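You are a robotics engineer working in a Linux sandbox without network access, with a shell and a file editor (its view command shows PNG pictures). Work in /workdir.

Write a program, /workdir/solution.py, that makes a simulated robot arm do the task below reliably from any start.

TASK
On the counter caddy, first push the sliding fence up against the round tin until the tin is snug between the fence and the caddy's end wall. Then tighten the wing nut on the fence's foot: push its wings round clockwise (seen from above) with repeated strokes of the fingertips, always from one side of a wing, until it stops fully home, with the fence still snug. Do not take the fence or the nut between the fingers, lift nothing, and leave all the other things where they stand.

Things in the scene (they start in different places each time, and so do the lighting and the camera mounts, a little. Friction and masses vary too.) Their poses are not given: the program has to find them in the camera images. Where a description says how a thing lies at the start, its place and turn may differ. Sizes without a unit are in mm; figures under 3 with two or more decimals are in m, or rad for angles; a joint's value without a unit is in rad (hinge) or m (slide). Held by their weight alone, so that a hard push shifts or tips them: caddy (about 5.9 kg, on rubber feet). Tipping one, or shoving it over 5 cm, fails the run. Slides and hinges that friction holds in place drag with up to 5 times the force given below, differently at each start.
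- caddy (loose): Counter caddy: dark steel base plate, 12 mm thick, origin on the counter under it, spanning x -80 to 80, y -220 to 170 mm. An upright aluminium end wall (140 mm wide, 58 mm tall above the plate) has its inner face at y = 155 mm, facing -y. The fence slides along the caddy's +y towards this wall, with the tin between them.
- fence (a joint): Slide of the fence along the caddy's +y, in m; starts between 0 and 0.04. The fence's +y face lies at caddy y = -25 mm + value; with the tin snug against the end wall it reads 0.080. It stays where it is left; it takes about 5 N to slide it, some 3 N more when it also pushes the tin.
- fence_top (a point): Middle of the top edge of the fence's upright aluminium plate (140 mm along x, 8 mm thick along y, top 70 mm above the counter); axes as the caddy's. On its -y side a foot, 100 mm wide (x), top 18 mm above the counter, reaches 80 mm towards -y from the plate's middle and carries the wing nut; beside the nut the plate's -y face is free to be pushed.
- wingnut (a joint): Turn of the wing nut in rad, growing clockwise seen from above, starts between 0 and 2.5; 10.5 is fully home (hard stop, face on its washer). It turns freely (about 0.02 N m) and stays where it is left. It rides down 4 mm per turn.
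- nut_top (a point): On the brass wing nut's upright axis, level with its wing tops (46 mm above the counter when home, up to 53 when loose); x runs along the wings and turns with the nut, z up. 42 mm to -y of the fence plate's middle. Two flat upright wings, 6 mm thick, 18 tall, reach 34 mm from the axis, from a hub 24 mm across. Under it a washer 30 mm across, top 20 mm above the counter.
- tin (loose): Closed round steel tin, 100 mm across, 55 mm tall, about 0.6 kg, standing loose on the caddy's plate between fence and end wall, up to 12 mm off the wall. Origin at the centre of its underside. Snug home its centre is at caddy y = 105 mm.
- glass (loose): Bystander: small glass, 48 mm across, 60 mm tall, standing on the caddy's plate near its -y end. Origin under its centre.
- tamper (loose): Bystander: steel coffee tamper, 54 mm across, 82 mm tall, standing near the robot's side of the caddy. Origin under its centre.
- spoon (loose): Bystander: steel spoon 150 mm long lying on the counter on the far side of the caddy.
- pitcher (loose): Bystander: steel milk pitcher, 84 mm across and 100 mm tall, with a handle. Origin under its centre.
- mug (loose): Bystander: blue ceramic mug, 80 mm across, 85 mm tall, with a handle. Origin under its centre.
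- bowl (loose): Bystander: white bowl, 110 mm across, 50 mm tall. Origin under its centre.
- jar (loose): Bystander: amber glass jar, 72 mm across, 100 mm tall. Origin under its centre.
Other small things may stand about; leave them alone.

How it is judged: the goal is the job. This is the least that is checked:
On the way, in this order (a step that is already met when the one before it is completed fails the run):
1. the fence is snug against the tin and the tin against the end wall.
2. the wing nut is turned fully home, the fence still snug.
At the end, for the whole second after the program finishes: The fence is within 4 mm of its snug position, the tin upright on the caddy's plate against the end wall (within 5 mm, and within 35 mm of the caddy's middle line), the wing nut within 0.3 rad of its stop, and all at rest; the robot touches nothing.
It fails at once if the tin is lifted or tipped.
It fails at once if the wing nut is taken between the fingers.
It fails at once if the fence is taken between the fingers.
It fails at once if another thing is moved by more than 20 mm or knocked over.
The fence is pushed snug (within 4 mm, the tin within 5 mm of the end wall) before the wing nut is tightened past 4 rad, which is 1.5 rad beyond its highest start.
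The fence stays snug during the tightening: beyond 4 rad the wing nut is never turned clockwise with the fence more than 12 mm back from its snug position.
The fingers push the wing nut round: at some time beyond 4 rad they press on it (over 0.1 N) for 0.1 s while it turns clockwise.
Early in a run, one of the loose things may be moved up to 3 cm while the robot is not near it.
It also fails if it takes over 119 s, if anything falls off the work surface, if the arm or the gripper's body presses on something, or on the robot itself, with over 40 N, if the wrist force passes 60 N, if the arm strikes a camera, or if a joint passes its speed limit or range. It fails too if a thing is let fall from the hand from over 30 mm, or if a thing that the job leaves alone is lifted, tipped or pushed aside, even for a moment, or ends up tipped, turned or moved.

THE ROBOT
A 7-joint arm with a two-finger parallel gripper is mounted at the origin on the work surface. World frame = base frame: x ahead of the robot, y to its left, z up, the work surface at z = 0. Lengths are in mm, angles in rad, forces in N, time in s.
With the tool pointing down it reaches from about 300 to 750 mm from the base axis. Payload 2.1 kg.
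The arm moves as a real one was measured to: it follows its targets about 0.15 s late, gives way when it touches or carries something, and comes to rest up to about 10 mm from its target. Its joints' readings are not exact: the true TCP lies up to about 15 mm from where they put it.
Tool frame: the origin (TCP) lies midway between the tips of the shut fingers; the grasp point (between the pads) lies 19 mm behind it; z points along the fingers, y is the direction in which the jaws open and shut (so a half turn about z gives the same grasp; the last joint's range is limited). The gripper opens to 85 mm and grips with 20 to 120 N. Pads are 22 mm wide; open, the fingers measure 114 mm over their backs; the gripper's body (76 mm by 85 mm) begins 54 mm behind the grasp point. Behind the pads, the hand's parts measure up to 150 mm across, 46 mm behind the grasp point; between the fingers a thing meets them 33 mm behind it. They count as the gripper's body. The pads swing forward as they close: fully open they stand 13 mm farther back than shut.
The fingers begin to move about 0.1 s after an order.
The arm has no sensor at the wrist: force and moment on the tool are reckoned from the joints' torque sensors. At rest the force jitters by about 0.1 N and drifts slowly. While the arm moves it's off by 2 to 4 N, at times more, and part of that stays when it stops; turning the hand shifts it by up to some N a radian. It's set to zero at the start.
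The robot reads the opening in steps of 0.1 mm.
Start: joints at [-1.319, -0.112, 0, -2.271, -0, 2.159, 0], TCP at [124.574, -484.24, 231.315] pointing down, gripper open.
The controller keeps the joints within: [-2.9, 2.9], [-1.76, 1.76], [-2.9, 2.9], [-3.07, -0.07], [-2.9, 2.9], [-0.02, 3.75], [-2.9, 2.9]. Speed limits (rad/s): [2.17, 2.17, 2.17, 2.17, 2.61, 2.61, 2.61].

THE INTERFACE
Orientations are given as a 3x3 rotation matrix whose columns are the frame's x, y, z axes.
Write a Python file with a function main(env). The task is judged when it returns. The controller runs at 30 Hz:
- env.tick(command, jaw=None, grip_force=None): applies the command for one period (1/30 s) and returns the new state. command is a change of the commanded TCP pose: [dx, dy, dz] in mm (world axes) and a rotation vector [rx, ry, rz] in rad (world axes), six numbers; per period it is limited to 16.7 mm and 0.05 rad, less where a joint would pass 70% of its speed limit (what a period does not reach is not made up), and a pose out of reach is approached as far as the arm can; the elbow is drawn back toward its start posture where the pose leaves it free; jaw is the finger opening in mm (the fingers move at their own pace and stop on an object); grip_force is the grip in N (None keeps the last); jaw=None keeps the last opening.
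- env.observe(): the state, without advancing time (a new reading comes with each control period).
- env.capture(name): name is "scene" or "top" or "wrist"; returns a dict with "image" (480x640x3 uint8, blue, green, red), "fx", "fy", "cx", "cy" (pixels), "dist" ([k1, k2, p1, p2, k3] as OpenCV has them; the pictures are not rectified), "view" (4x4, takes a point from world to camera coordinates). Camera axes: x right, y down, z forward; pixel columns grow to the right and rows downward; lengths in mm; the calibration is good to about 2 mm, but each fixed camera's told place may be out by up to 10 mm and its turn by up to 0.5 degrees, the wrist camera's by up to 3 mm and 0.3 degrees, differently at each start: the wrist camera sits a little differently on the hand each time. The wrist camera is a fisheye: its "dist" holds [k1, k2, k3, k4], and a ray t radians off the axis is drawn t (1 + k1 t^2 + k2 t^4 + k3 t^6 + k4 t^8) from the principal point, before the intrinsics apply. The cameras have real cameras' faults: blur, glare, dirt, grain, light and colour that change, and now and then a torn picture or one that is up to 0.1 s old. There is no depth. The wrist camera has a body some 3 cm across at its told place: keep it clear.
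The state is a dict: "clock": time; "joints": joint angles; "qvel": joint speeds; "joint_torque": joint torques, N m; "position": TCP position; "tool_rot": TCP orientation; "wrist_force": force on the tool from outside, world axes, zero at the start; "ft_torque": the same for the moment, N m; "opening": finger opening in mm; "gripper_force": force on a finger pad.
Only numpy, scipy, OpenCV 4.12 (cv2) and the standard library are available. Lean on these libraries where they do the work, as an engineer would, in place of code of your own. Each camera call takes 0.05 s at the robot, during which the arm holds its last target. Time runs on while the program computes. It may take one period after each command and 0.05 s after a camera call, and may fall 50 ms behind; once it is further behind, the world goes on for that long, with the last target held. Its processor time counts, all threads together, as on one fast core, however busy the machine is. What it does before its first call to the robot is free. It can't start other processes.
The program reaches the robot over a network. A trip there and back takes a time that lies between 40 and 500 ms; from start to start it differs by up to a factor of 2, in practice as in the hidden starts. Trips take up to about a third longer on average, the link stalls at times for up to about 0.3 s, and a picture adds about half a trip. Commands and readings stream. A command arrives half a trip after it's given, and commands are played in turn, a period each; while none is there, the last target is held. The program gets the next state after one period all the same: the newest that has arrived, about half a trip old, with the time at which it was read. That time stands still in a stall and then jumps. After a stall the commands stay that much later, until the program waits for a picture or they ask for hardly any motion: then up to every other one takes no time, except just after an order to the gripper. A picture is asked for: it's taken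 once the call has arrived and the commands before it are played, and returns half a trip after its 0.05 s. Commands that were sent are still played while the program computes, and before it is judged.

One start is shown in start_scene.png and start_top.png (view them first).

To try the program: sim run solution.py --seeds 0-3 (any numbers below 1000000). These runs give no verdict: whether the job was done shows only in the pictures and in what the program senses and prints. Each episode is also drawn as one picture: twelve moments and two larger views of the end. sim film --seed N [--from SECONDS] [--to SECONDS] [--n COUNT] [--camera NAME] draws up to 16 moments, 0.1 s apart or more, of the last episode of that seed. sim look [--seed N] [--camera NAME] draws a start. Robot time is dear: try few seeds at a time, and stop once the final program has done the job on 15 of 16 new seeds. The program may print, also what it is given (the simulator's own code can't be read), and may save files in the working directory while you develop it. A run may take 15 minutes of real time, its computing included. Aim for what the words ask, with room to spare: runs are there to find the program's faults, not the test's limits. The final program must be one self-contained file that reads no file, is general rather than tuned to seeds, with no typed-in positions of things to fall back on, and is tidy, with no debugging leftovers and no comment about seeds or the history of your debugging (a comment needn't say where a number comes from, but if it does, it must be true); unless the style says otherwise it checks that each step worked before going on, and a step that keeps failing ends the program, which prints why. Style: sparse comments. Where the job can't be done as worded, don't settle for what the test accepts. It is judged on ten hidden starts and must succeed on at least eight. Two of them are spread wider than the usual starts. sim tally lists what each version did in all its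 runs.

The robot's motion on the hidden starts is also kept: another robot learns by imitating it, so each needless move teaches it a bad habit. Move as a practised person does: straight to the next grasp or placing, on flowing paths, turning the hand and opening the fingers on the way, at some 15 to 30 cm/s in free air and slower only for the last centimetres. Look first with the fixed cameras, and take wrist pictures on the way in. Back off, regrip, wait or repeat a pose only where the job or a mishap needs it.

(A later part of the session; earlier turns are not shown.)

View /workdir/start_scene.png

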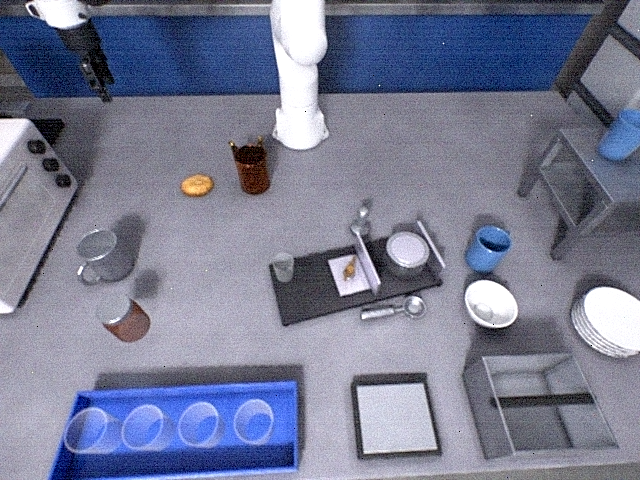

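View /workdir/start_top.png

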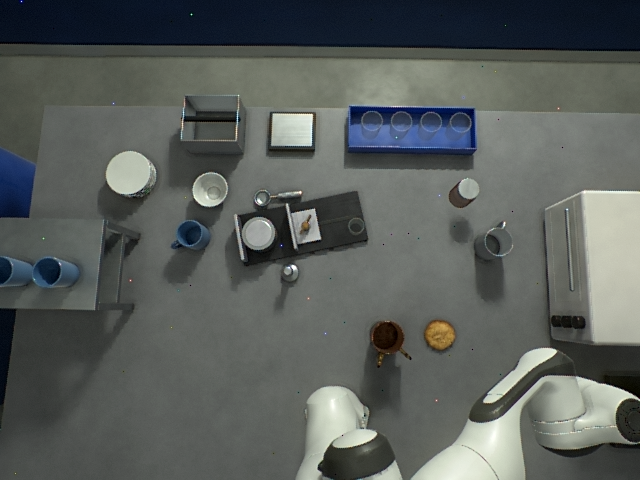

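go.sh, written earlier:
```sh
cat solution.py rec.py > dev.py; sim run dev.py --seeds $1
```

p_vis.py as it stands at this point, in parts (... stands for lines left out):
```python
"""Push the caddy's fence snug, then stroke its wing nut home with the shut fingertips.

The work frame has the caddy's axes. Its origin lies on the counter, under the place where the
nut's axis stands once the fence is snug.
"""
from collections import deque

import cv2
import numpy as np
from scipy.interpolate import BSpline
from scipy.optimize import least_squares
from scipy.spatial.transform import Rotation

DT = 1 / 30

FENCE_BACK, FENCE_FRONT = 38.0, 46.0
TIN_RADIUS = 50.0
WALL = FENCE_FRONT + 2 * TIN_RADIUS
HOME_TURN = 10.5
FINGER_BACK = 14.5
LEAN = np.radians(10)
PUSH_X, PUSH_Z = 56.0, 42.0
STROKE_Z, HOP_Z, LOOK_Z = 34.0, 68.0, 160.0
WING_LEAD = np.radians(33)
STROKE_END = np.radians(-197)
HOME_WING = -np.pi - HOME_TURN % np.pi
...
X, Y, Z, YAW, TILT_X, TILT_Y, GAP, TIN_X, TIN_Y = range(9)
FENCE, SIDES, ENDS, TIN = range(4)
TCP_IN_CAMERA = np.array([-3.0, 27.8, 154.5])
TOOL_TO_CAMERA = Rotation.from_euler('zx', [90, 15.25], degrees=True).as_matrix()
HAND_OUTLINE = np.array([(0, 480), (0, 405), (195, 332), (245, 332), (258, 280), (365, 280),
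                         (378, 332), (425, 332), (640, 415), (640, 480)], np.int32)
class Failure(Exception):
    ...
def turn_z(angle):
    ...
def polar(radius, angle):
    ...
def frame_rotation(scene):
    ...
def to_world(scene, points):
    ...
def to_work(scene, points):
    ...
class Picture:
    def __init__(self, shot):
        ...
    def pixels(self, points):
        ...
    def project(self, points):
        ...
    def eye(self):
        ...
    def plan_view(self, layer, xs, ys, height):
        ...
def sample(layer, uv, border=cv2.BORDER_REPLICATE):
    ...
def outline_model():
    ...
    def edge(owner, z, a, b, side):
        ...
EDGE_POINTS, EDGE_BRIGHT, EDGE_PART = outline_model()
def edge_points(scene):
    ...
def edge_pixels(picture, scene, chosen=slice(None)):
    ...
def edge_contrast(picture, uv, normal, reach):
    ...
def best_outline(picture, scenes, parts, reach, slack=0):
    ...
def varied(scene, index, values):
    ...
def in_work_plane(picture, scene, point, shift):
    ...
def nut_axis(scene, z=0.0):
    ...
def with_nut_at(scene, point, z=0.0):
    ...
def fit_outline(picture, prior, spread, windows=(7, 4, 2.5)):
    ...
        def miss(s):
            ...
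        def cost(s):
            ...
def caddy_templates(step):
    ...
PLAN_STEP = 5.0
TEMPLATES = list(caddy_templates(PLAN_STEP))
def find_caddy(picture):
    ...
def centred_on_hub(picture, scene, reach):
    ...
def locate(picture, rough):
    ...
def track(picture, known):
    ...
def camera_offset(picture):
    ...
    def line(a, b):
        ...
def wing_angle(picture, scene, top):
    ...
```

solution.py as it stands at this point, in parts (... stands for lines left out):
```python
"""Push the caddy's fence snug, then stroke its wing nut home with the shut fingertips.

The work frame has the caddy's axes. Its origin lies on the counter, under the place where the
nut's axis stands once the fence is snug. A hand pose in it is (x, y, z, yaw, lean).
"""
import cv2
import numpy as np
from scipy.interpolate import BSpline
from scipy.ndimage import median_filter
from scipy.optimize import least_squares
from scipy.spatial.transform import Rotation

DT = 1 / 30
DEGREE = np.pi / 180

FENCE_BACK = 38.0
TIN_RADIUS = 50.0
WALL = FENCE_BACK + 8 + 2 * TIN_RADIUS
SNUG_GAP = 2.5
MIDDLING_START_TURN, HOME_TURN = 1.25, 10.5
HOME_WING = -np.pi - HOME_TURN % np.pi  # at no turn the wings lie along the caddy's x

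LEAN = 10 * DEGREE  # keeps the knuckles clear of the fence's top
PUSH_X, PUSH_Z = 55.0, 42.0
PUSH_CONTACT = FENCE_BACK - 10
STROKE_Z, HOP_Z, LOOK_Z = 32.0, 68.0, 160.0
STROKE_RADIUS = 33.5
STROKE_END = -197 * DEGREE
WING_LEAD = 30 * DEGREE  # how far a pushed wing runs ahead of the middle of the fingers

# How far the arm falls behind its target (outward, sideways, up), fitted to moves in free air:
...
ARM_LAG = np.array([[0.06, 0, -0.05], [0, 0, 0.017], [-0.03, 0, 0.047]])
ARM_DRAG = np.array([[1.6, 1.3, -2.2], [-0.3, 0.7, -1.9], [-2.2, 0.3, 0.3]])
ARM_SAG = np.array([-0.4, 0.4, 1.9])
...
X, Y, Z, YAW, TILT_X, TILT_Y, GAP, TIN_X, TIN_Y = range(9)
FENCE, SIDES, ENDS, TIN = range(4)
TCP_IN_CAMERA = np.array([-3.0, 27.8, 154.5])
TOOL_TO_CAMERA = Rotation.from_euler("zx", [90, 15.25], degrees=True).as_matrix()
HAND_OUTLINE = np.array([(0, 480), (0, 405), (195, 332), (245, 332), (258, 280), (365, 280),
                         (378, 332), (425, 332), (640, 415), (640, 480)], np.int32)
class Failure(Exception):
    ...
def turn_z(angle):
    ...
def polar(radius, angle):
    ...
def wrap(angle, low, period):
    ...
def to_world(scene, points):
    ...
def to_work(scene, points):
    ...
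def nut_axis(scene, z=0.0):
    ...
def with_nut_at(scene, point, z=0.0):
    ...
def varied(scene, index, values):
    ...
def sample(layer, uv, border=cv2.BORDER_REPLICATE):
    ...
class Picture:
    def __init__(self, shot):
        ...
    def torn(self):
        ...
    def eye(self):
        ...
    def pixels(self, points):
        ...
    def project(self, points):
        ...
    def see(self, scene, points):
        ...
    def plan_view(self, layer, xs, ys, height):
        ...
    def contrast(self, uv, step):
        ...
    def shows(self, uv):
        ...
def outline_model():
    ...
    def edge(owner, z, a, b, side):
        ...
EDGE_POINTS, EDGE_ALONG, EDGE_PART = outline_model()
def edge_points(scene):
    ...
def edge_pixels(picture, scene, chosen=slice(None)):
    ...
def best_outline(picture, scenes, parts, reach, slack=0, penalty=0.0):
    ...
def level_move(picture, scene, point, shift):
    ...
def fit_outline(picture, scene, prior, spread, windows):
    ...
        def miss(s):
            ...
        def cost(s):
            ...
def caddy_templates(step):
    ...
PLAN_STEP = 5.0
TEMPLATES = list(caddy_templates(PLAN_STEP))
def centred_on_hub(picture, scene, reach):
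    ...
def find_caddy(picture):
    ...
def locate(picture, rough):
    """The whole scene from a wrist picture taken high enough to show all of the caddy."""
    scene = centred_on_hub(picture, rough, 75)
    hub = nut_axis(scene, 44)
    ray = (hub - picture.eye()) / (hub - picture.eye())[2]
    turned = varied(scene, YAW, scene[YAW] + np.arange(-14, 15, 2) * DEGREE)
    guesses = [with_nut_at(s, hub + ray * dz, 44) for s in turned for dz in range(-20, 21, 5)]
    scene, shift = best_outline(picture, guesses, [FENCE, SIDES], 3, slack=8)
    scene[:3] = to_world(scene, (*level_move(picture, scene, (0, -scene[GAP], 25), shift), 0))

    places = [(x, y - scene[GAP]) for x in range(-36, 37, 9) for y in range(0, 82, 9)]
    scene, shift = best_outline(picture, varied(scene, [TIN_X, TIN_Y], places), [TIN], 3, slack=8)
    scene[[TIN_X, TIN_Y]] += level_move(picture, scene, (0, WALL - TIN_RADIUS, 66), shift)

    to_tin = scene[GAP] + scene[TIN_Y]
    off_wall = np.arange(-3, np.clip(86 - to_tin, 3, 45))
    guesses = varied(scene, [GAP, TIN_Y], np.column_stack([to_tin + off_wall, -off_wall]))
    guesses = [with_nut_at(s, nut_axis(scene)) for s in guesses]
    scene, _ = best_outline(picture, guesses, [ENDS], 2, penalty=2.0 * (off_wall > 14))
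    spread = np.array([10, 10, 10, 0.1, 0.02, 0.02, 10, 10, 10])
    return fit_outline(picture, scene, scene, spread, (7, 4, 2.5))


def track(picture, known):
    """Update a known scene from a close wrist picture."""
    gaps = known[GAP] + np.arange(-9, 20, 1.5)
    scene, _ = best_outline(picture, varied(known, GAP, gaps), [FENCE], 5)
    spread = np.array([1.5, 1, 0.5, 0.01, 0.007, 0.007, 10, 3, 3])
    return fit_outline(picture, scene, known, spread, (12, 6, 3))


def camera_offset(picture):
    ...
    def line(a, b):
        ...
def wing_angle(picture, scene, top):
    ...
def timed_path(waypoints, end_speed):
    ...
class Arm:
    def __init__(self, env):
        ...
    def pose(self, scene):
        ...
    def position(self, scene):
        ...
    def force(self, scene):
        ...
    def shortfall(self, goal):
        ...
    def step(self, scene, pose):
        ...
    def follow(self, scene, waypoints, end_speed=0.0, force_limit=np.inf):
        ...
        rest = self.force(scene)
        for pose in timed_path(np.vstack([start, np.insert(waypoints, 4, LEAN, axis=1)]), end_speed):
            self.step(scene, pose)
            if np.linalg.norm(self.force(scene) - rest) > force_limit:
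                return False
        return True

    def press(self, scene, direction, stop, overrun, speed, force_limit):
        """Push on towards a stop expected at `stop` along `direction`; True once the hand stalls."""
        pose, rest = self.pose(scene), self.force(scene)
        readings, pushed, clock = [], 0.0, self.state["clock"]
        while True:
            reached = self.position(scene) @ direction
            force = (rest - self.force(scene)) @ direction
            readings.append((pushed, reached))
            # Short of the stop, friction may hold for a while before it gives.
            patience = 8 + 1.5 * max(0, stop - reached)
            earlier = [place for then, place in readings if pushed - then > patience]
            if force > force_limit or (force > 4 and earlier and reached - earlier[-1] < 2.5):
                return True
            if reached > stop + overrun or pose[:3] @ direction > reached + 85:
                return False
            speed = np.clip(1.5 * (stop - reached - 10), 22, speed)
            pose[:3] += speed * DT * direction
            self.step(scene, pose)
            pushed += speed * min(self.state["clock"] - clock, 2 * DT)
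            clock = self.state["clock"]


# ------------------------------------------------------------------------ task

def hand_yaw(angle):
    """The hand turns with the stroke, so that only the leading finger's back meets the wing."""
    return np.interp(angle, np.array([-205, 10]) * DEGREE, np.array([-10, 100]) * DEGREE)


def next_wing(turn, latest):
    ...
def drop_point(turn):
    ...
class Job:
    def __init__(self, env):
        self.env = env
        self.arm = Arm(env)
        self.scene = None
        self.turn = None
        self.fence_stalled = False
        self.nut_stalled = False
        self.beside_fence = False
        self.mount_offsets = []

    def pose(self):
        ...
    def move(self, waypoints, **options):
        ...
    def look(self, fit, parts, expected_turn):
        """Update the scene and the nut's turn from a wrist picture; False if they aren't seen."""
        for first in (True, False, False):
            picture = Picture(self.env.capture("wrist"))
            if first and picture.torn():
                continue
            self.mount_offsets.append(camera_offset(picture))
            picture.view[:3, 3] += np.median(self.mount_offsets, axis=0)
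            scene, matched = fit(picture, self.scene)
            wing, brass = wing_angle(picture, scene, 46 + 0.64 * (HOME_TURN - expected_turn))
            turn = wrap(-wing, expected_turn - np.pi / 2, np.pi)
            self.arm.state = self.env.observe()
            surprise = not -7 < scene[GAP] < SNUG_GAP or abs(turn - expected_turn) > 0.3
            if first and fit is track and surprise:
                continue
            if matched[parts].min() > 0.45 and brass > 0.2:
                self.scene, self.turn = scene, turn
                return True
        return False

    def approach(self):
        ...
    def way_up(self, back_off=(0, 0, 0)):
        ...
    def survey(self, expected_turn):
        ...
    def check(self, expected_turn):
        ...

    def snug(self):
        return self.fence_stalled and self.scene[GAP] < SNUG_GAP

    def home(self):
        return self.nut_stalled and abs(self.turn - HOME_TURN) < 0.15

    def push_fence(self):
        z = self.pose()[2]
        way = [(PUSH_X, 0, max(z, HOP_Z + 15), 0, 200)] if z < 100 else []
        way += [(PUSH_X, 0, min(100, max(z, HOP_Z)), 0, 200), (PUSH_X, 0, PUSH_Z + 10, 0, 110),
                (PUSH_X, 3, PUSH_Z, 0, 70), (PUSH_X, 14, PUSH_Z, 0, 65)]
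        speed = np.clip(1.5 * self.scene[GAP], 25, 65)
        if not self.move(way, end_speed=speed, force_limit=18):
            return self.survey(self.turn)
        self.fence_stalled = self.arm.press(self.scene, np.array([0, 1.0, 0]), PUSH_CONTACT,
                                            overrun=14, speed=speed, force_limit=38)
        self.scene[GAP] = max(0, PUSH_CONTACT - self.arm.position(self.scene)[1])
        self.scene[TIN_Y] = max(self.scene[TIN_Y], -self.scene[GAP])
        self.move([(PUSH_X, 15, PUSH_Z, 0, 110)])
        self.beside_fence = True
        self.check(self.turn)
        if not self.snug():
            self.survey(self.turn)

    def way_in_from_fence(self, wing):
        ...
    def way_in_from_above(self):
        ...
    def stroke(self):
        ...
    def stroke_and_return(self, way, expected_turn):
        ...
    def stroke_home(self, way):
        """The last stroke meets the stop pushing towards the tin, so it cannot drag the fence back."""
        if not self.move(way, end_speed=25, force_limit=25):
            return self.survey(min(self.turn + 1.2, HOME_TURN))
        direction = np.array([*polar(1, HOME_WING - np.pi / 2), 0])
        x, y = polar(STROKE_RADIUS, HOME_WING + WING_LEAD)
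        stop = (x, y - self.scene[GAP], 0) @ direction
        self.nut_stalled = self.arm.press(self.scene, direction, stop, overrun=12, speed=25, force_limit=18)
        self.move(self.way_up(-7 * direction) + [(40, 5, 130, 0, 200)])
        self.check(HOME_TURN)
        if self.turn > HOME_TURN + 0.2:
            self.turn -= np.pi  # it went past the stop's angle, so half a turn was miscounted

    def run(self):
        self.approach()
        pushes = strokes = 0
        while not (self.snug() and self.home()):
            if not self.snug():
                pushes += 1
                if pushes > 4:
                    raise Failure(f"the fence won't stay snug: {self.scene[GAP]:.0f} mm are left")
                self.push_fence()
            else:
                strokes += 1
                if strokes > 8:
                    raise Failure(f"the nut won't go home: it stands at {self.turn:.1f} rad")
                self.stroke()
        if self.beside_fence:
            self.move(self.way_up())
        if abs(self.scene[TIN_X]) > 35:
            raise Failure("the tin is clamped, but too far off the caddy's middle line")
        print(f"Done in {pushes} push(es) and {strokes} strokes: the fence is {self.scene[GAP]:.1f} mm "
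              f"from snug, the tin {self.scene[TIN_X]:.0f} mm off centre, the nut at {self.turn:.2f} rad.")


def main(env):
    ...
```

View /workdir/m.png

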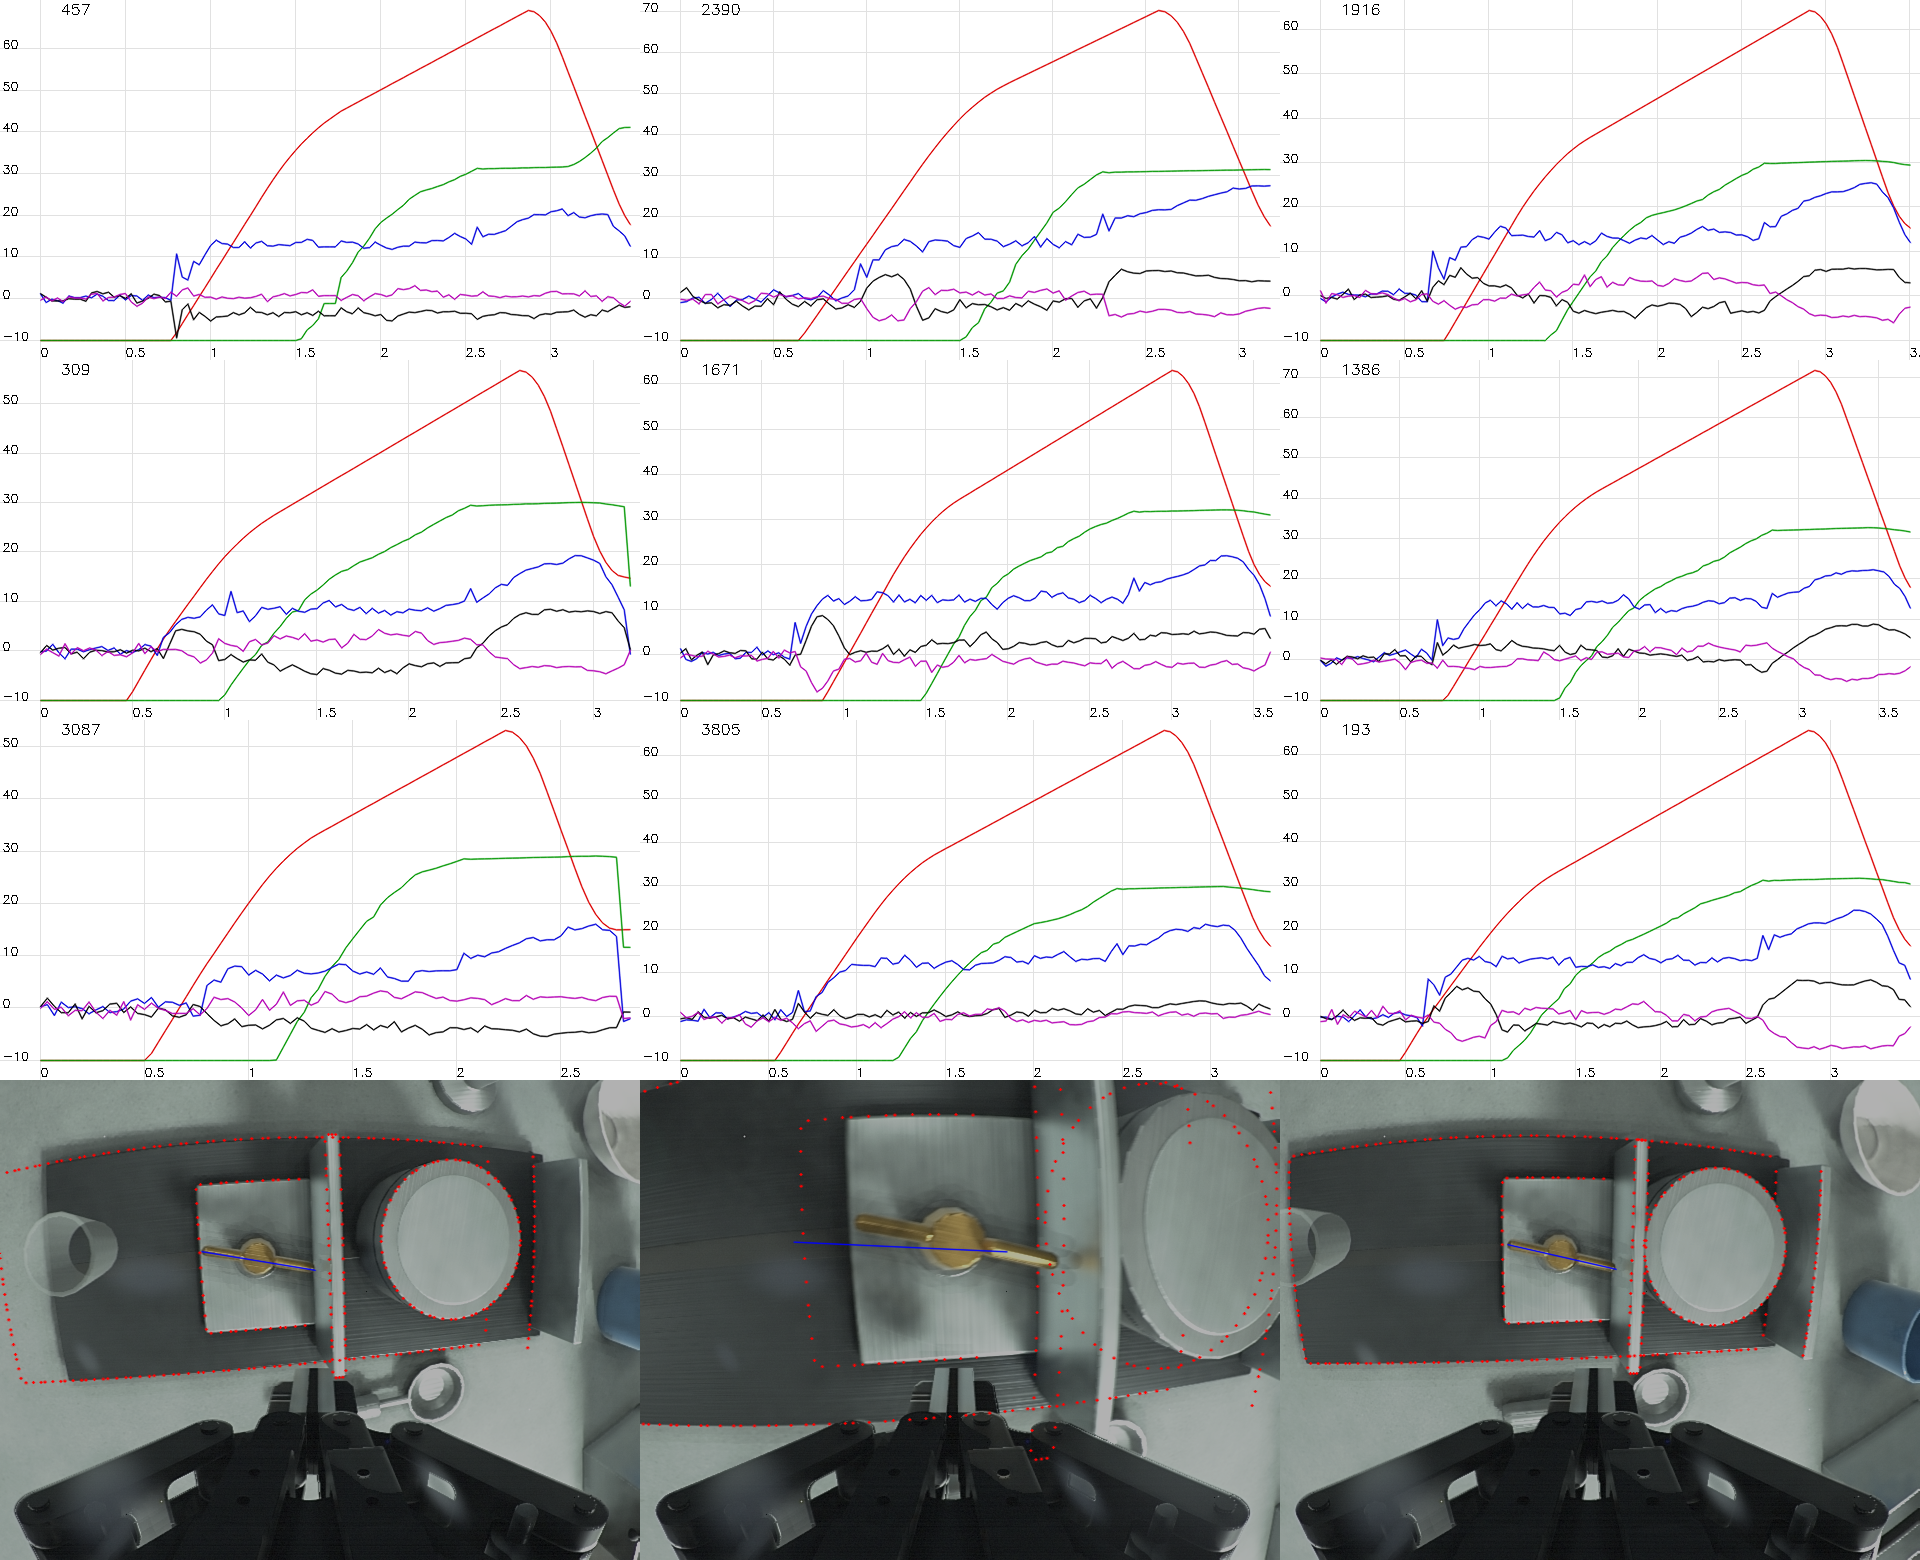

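```bash
cd /workdir; python3 - <<'E'
s=open('solution.py').read()
def rep(a,b):
    global s
    assert s.count(a)==1,a
    s=s.replace(a,b)
a=s.index("    def press(");b=s.index("# ------------------------------------------------------------------------ task")
s=s[:a]+'''    def press(self, scene, direction, stop, overrun, speed, creep, firmness):
        """Push on towards a stop expected at `stop` along `direction`; True once the hand stalls.

        A stall is `firmness` mm of the target's travel that the hand doesn't follow.
        """
        pose, rest = self.pose(scene), self.force(scene)
        readings, pushed, clock = [], 0.0, self.state["clock"]
        in_flight = deque([speed * DT] * READING_DELAY, maxlen=READING_DELAY)
        while True:
            reached = self.position(scene) @ direction
            force = (rest - self.force(scene)) @ direction
            readings.append((pushed, reached))
            # Short of the stop, friction may hold for a while before it gives.
            patience = firmness + 1.2 * max(0, stop - reached)
            earlier = [place for then, place in readings if pushed - then > patience]
            if force > 35 or (force > 3 and earlier and reached - earlier[-1] < firmness / 4):
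                return True
            if reached > stop + overrun or pose[:3] @ direction > reached + 85:
                return False
            wanted = np.clip(4 * (stop - 2 - reached - sum(in_flight)), creep, max(speed, 40))
            speed += np.clip(wanted - speed, -8, 2)
            pose[:3] += speed * DT * direction
            self.step(scene, pose)
            in_flight.append(speed * DT)
            pushed += speed * min(self.state["clock"] - clock, 2 * DT)
            clock = self.state["clock"]


'''+s[b:]
rep("import cv2\n","from collections import deque\n\nimport cv2\n")
rep("DEGREE = np.pi / 180\n","DEGREE = np.pi / 180\nREADING_DELAY = 15  # periods from a command to the reading that shows its effect\n")
rep("PUSH_CONTACT = FENCE_BACK - 10","PUSH_CONTACT = FENCE_BACK - 7.5")
rep("np.arange(-3, np.clip(86 - to_tin, 3, 45))","np.arange(-3, max(90 - to_tin, 3))")
rep("np.arange(-9, 20, 1.5)","np.arange(-15, 20, 1.5)")
rep("if matched[parts].min() > 0.45 and brass > 0.2:","if matched[parts].min() > 0.45 and brass > max(0.2, 1.05 - matched[FENCE]):")
rep("overrun=14, speed=speed, force_limit=38)","overrun=7, speed=speed, creep=7, firmness=3.5)")
rep("stop, overrun=12, speed=25, force_limit=18)","stop,\n                                          overrun=12, speed=25, creep=22, firmness=7)")
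rep("self.scene[GAP] = max(0, PUSH_CONTACT - self.arm.position(self.scene)[1])","self.scene[GAP] = PUSH_CONTACT - self.arm.position(self.scene)[1]")
rep("speed = np.clip(1.5 * self.scene[GAP], 25, 65)","speed = np.clip(1.6 * self.scene[GAP], 20, 65)")
rep('''        if not self.snug():
            self.survey(self.turn)
''','''        if not self.snug():
            self.survey(self.turn)
            self.fence_seated |= self.scene[GAP] < SNUG_GAP / 2
''')
s=s.replace("fence_stalled","fence_seated").replace("nut_stalled","nut_seated")
rep("                                            overrun=7","                                           overrun=7")
rep("                                          overrun=12","                                         overrun=12")
rep("    def push_fence(self):\n",'    def push_fence(self):\n        """Arrive gently: a few newtons more than the fence needs would slide the whole caddy."""\n')
open('solution.py','w').write(s)
E
python3 - <<'E'
import os;os.chdir('/workdir')
exec(open('solution.py').read());import pickle,glob
np.set_printoptions(precision=1,suppress=True)
for f in sorted(glob.glob('d/r_*')):
    l=pickle.load(open(f,'rb'))['looks'][0];p=Picture(l['shot']);p.view=l['view'];s,m=locate(p,l['known']);print(f,s[6:],l['scene'][6:],m)
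E
sh go.sh 111-112 | grep -v drawn; sh go.sh 114-114 | grep -v drawn; sim tally | tail -2
```

```text
d/r_1246.pkl [50.   6.2 -1. ] [50.   6.2 -1. ] [0.8 0.8 0.9 1. ]
d/r_1386.pkl [ 66.   -1.2 -31.5] [ 66.1  -1.2 -31.5] [0.9 0.9 1.  1. ]
d/r_1671.pkl [71.9 -5.6 -1.5] [71.9 -5.6 -1.5] [0.8 0.9 0.9 1. ]
d/r_1886.pkl [ 79.4  -8.8 -55.9] [33.2 -8.8 -9.6] [0.9 0.9 1.  1. ]
d/r_1916.pkl [ 63.2 -12.5 -10.5] [ 63.2 -12.5 -10.5] [0.9 1.  0.9 1. ]
d/r_193.pkl [45.9  1.1 -3.1] [45.9  1.1 -3.1] [0.9 0.7 0.9 1. ]
d/r_1938.pkl [ 42.4 -11.1  -5.4] [ 42.4 -11.1  -5.4] [0.8 0.9 0.8 1. ]
d/r_2390.pkl [56.9  1.6 -6.6] [56.9  1.6 -6.6] [0.8 0.9 0.9 1. ]
d/r_3087.pkl [48.7 10.2 -1.9] [48.7 10.2 -1.9] [1.  0.9 0.9 1. ]
d/r_309.pkl [ 46.1  -6.8 -35.7] [ 46.   -6.8 -35.7] [0.8 0.9 0.5 1. ]
d/r_3805.pkl [50.3 -5.3 -6.4] [50.3 -5.3 -6.4] [1.  1.  0.8 1. ]
d/r_457.pkl [65.5  1.4 -3.3] [65.5  1.4 -3.3] [0.8 0.7 0.8 1. ]
d/r_553.pkl [55.6 -0.7 -8.2] [55.6 -0.7 -8.2] [0.8 0.8 0.9 1. ]
seed 111: ran (26.14 s, 0.05 s of it while the program computed)
  peaks (forces smoothed over 0.04 s; joint_speed as a share of its limit): {'wrist_N': 16.35, 'joint_speed': 0.49}
  printed:
      3.0 loc [ 616.  -125.5    2.9] [ 0.122 -0.016 -0.005] [ 70.5   4.4 -12.7] [0.82 0.8  0.94 1.  ] w -11.4 b 0.84 [-0.2  0.2] moved 14
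    press True past stop 1.9 lead 27.7 force 17.0 [63.2 32.4 40.9]
      9.1 tra [ 617.4 -124.6    3.7] [ 0.138 -0.013 -0.005] [-2.9  5.4  3.4] [0.81 0.88 0.17 0.65] w -11.1 b 0.90 [-0.2  0.4] moved 2
     14.8 tra [ 617.2 -124.6    3.1] [ 0.14  -0.01  -0.013] [-3.9  5.4  3.4] [1.  0.7 0.  0. ] w -49.4 b 0.65 [-0.2  0.2] moved 1
     19.2 tra [ 616.9 -124.6    2.7] [ 0.137 -0.008 -0.016] [-3.6  5.4  3.4] [1.  0.9 0.  0. ] w -49.7 b 0.68 [-0.2  0.2] moved 0
    press True past stop 3.5 lead 15.4 force 3.0 [-24.9  21.9  32.8]
     24.4 tra [ 617.2 -122.8    2.8] [ 0.125 -0.007 -0.015] [-0.9  4.9  1.7] [0.8  0.87 0.9  1.  ] w -61.5 b 0.72 [-0.2  0.2] moved 1
    Done in 1 push(es) and 3 strokes: the fence is -0.9 mm from snug, the tin 5 mm off centre, the nut at 10.50 rad.
    d/r_983.pkl
seed 112: ran (25.95 s, 0.18 s of it while the program computed)
  peaks (forces smoothed over 0.04 s; joint_speed as a share of its limit): {'wrist_N': 17.22, 'joint_speed': 0.53}
  printed:
      3.2 loc [492.4 134.5   3.8] [-0.323 -0.005 -0.014] [ 79.4  -8.8 -55.9] [0.88 0.91 1.   1.  ] w 76.8 b 0.84 [ 1.  -0.5] moved 20
    press True past stop 0.5 lead 21.9 force 14.6 [54.6 31.  44.5]
      9.3 tra [493.4 135.9   3.9] [-0.313  0.002 -0.021] [-1.1 -7.2  2.6] [0.75 0.82 0.5  0.8 ] w 76.6 b 0.88 [ 0.9 -0.6] moved 2
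     13.8 tra [493.3 135.9   3.7] [-0.305 -0.    -0.026] [-1.3 -7.2  2.6] [1.  0.7 0.  0. ] w -41.5 b 0.65 [ 1.  -0.5] moved 0
     18.3 tra [493.2 135.9   3.6] [-0.302 -0.002 -0.027] [-1.4 -7.2  2.6] [1.  0.7 0.  0. ] w -40.6 b 0.66 [ 1.  -0.5] moved 0
    press True past stop 4.5 lead 18.7 force 7.3 [-24.9  21.8  33. ]
     24.0 tra [493.2 136.4   3.2] [-0.323  0.003 -0.029] [-0.3 -8.2  1.2] [0.8  0.84 0.9  1.  ] w -61.7 b 0.80 [ 1.  -0.5] moved 1
    Done in 1 push(es) and 3 strokes: the fence is -0.3 mm from snug, the tin -8 mm off centre, the nut at 10.50 rad.
    d/r_1886.pkl
2 run
seed 114: ran (26.36 s, 0.12 s of it while the program computed)
  peaks (forces smoothed over 0.04 s; joint_speed as a share of its limit): {'wrist_N': 17.12, 'joint_speed': 0.5}
  printed:
      2.6 loc [ 473.1 -174.1    0.2] [ 0.153 -0.019  0.005] [65.5  1.4 -3.3] [0.84 0.67 0.78 1.  ] w -14.5 b 0.82 [-0.8 -0.5] moved 21
    press True past stop 0.7 lead 26.7 force 15.8 [61.9 31.2 41.3]
      8.5 tra [ 474.2 -173.3    0.5] [ 0.164 -0.012 -0.001] [-2.1  2.1  2.4] [0.73 0.22 0.7  0.7 ] w -13.7 b 0.92 [-0.8 -0.5] moved 2
     14.5 tra [ 473.5 -173.4    0.5] [ 0.17  -0.013 -0.004] [-4.   2.1  2.4] [0.83 0.65 0.   0.  ] w -51.5 b 0.60 [-0.8 -0.5] moved 2
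     19.0 tra [ 473.3 -173.4    0.4] [ 0.174 -0.014 -0.008] [-3.7  2.1  2.4] [0.92 0.68 0.   0.  ] w -52.2 b 0.59 [-0.8 -0.1] moved 0
    press True past stop 1.9 lead 15.5 force 3.8 [-25.9  20.4  32.7]
     24.2 tra [ 473.6 -172.2   -0. ] [ 0.154 -0.009 -0.009] [-0.5  2.2  1.4] [0.76 0.81 0.9  1.  ] w -61.3 b 0.78 [-0.8 -0.5] moved 2
    Done in 1 push(es) and 3 strokes: the fence is -0.5 mm from snug, the tin 2 mm off centre, the nut at 10.49 rad.
    d/r_457.pkl
1 run
version 11, dev.py: 3 runs, on seeds 111-112,114; peak wrist force 17 N, highest fall 0 mm, largest shift of a thing to be left alone 0 mm
The program as it stands hasn't run.
```

```bash
cd /workdir; sim run solution.py --seeds 200-207 | grep -v "drawn\|printed"; sim tally | tail -1
```

```text
seed 200: ran (26.39 s, 0.13 s of it while the program computed)
  peaks (forces smoothed over 0.04 s; joint_speed as a share of its limit): {'wrist_N': 18.39, 'joint_speed': 0.5}
    Done in 1 push(es) and 3 strokes: the fence is -0.2 mm from snug, the tin -1 mm off centre, the nut at 10.50 rad.
seed 201: ran (25.3 s, 0.08 s of it while the program computed)
  peaks (forces smoothed over 0.04 s; joint_speed as a share of its limit): {'wrist_N': 15.77, 'joint_speed': 0.52}
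    Done in 1 push(es) and 3 strokes: the fence is -0.6 mm from snug, the tin -2 mm off centre, the nut at 10.50 rad.
seed 202: ran (27.42 s, 0.12 s of it while the program computed)
  peaks (forces smoothed over 0.04 s; joint_speed as a share of its limit): {'wrist_N': 18.85, 'joint_speed': 0.49}
    Done in 1 push(es) and 3 strokes: the fence is -0.7 mm from snug, the tin -14 mm off centre, the nut at 10.50 rad.
seed 203: ran (25.24 s, 0.09 s of it while the program computed)
  peaks (forces smoothed over 0.04 s; joint_speed as a share of its limit): {'wrist_N': 16.34, 'joint_speed': 0.52}
    Done in 1 push(es) and 3 strokes: the fence is -0.4 mm from snug, the tin -5 mm off centre, the nut at 10.51 rad.
seed 204: ran (24.53 s, 0.08 s of it while the program computed)
  peaks (forces smoothed over 0.04 s; joint_speed as a share of its limit): {'wrist_N': 17.73, 'joint_speed': 0.52}
    Done in 1 push(es) and 3 strokes: the fence is -0.0 mm from snug, the tin -5 mm off centre, the nut at 10.50 rad.
seed 205: ran (26.31 s)
  peaks (forces smoothed over 0.04 s; joint_speed as a share of its limit): {'wrist_N': 17.77, 'joint_speed': 0.51}
    Done in 1 push(es) and 3 strokes: the fence is -0.3 mm from snug, the tin -3 mm off centre, the nut at 10.50 rad.
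seed 206: ran (26.06 s, 0.07 s of it while the program computed)
  peaks (forces smoothed over 0.04 s; joint_speed as a share of its limit): {'wrist_N': 17.69, 'joint_speed': 0.51}
    Done in 1 push(es) and 3 strokes: the fence is 0.1 mm from snug, the tin 2 mm off centre, the nut at 10.50 rad.
seed 207: ran (25.21 s, 0.07 s of it while the program computed)
  peaks (forces smoothed over 0.04 s; joint_speed as a share of its limit): {'wrist_N': 18.84, 'joint_speed': 0.51}
    Done in 1 push(es) and 3 strokes: the fence is 1.7 mm from snug, the tin -8 mm off centre, the nut at 10.50 rad.
8 run
version 12, solution.py as it stands: 8 runs, on seeds 200-207; peak wrist force 19 N, highest fall 0 mm, largest shift of a thing to be left alone 0 mm
```

```bash
cd /workdir; sim run solution.py --seeds 208-215 | grep -v "drawn\|printed"; sim tally | tail -1; python3 - <<'E'
import cv2,glob,numpy as np
ims=[]
for s in range(200,216):
    f=sorted(glob.glob('pics/film_*_%d.png'%s))[-1];im=cv2.imread(f)[675:1000,60:540].copy();cv2.putText(im,str(s),(5,20),0,.7,(0,255,255),2);ims.append(im)
cv2.imwrite('m.png',np.vstack([np.hstack(ims[i:i+4]) for i in range(0,16,4)]))
E
```

View /workdir/m.png

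```text
seed 208: ran (26.72 s, 0.08 s of it while the program computed)
  peaks (forces smoothed over 0.04 s; joint_speed as a share of its limit): {'wrist_N': 17.44, 'joint_speed': 0.51}
    Done in 1 push(es) and 3 strokes: the fence is -0.5 mm from snug, the tin 10 mm off centre, the nut at 10.51 rad.
seed 209: ran (27.0 s, 0.07 s of it while the program computed)
  peaks (forces smoothed over 0.04 s; joint_speed as a share of its limit): {'wrist_N': 19.1, 'joint_speed': 0.49}
    Done in 1 push(es) and 3 strokes: the fence is -0.3 mm from snug, the tin -9 mm off centre, the nut at 10.51 rad.
seed 210: ran (28.05 s, 0.07 s of it while the program computed)
  peaks (forces smoothed over 0.04 s; joint_speed as a share of its limit): {'wrist_N': 17.14, 'joint_speed': 0.48}
    Done in 1 push(es) and 3 strokes: the fence is -0.8 mm from snug, the tin 15 mm off centre, the nut at 10.50 rad.
seed 211: ran (25.63 s, 0.07 s of it while the program computed)
  peaks (forces smoothed over 0.04 s; joint_speed as a share of its limit): {'wrist_N': 17.1, 'joint_speed': 0.54}
    Done in 1 push(es) and 3 strokes: the fence is -0.5 mm from snug, the tin -4 mm off centre, the nut at 10.50 rad.
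seed 212: ran (25.89 s, 0.15 s of it while the program computed)
  peaks (forces smoothed over 0.04 s; joint_speed as a share of its limit): {'wrist_N': 16.67, 'joint_speed': 0.51}
    Done in 1 push(es) and 3 strokes: the fence is 0.5 mm from snug, the tin -16 mm off centre, the nut at 10.50 rad.
seed 213: ran (25.87 s, 0.07 s of it while the program computed)
  peaks (forces smoothed over 0.04 s; joint_speed as a share of its limit): {'wrist_N': 17.27, 'joint_speed': 0.51}
    Done in 1 push(es) and 3 strokes: the fence is -0.6 mm from snug, the tin -3 mm off centre, the nut at 10.50 rad.
seed 214: ran (25.27 s, 0.09 s of it while the program computed)
  peaks (forces smoothed over 0.04 s; joint_speed as a share of its limit): {'wrist_N': 17.12, 'joint_speed': 0.54}
    Done in 1 push(es) and 3 strokes: the fence is -0.9 mm from snug, the tin -1 mm off centre, the nut at 10.50 rad.
seed 215: ran (30.12 s, 0.07 s of it while the program computed)
  peaks (forces smoothed over 0.04 s; joint_speed as a share of its limit): {'wrist_N': 15.37, 'joint_speed': 0.47}
    Done in 1 push(es) and 3 strokes: the fence is -0.3 mm from snug, the tin -3 mm off centre, the nut at 10.50 rad.
8 run
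version 12, solution.py as it stands: 16 runs, on seeds 200-215; peak wrist force 19 N, highest fall 0 mm, largest shift of a thing to be left alone 0 mm
```

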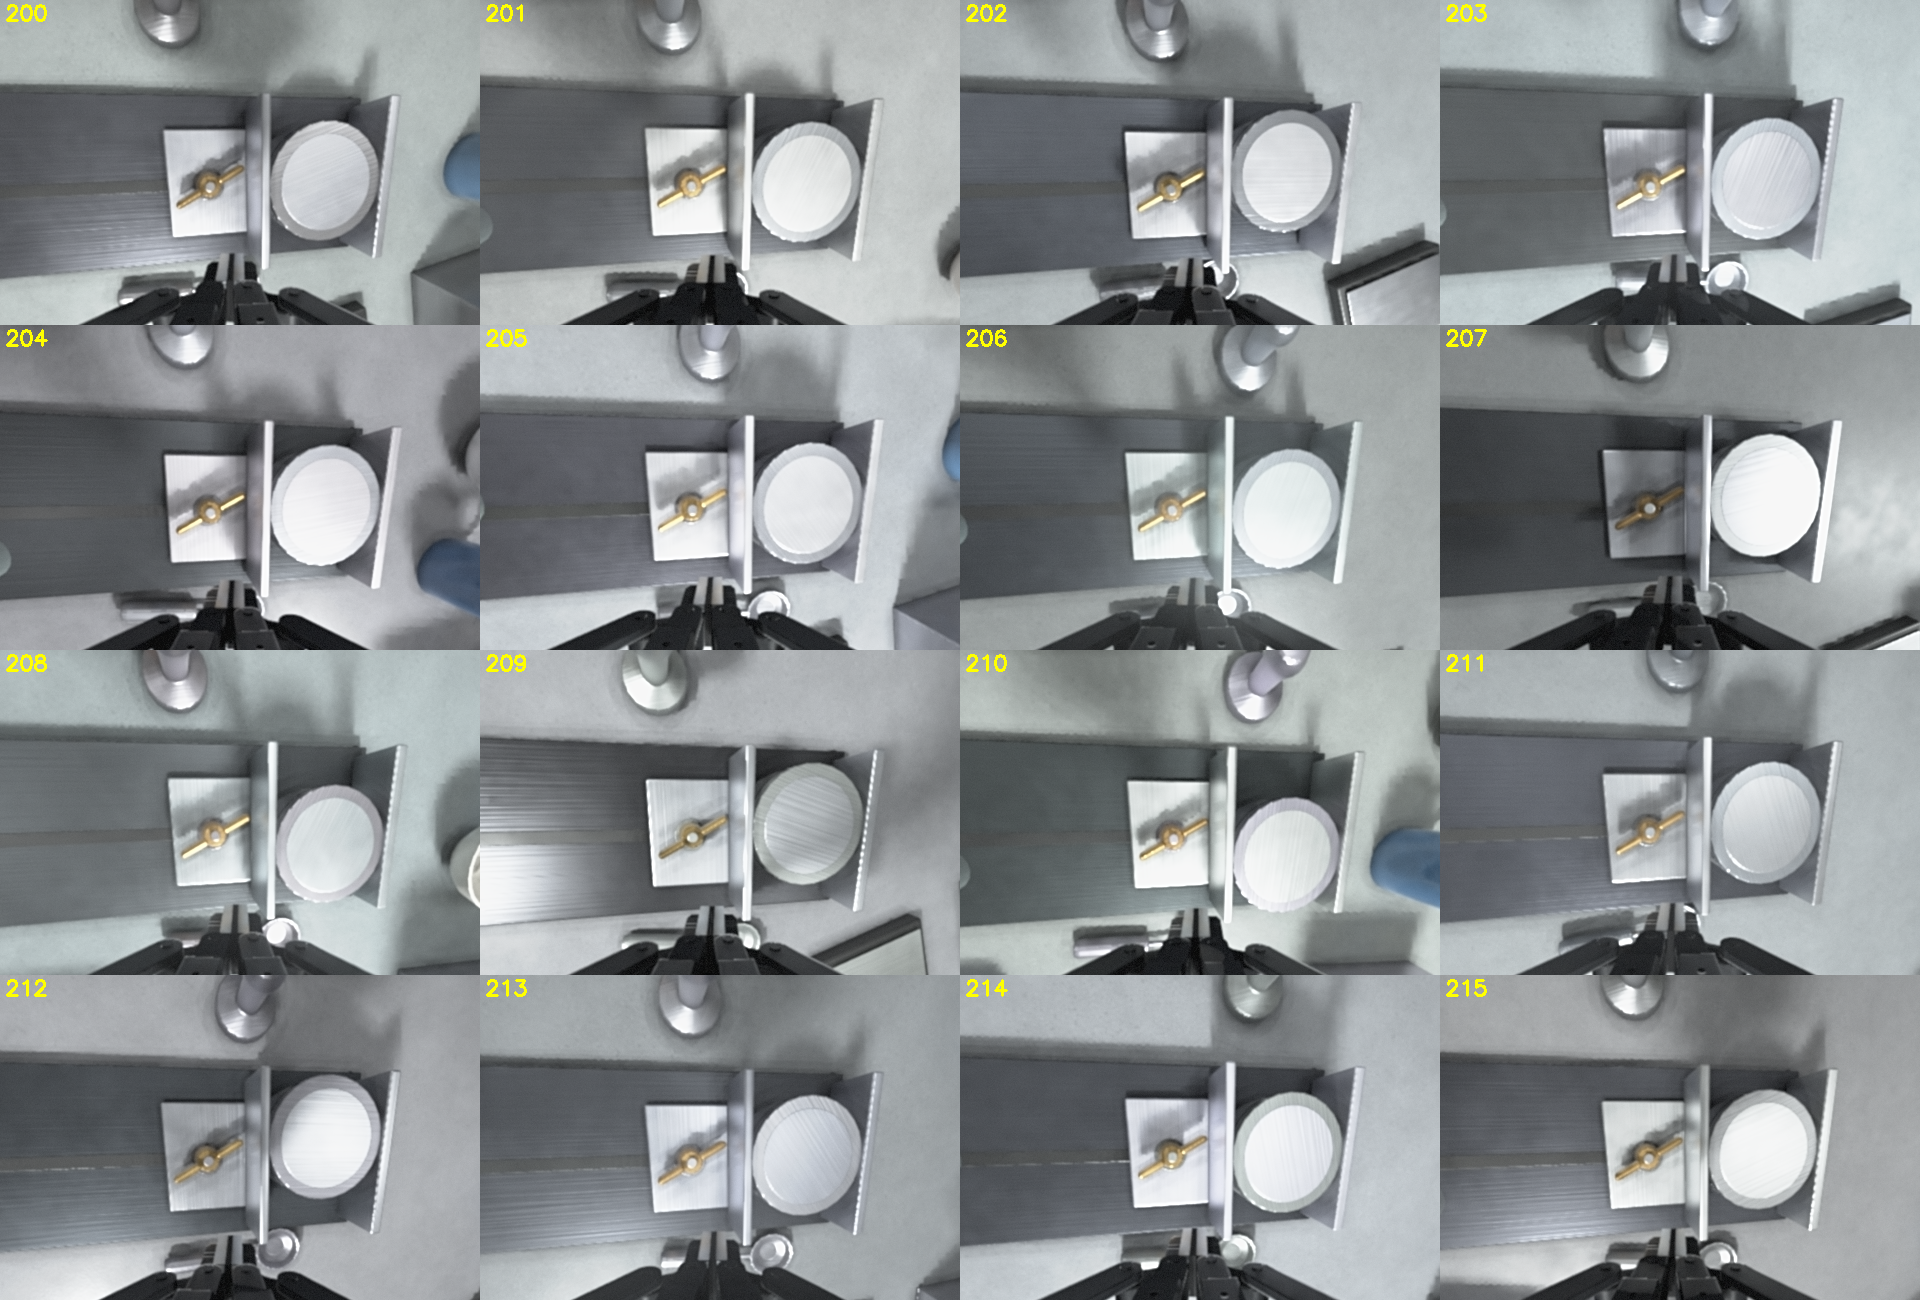

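```bash
cd /workdir; sim film --seed 215 --from 3 --to 29 --n 16 --camera wrist | tee f.txt; cp $(cut -d' ' -f2 f.txt) m.png; grep -n "seed\|open(\|pickle" solution.py; wc -l solution.py
```

View /workdir/m.png

```text
picture: /workdir/pics/part_2_215.png
672 solution.py
```

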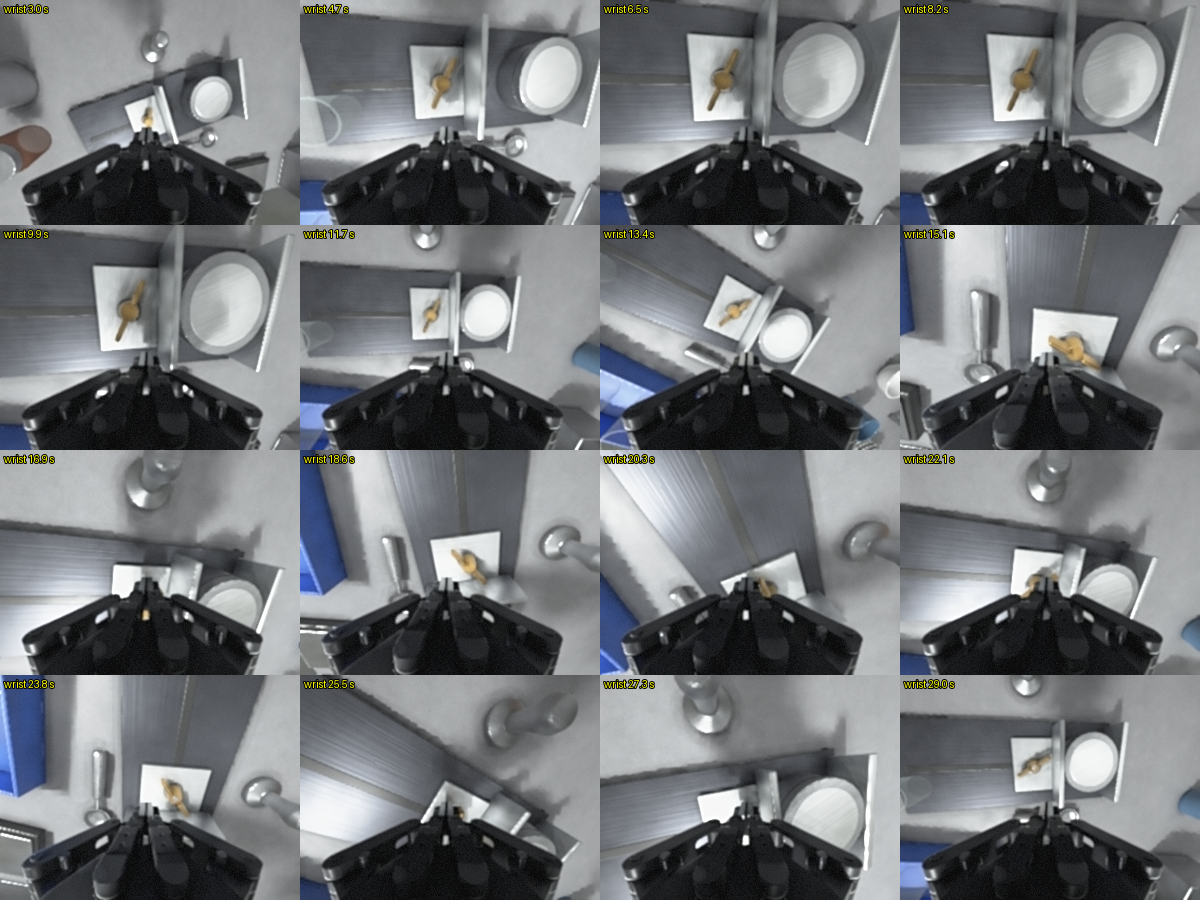

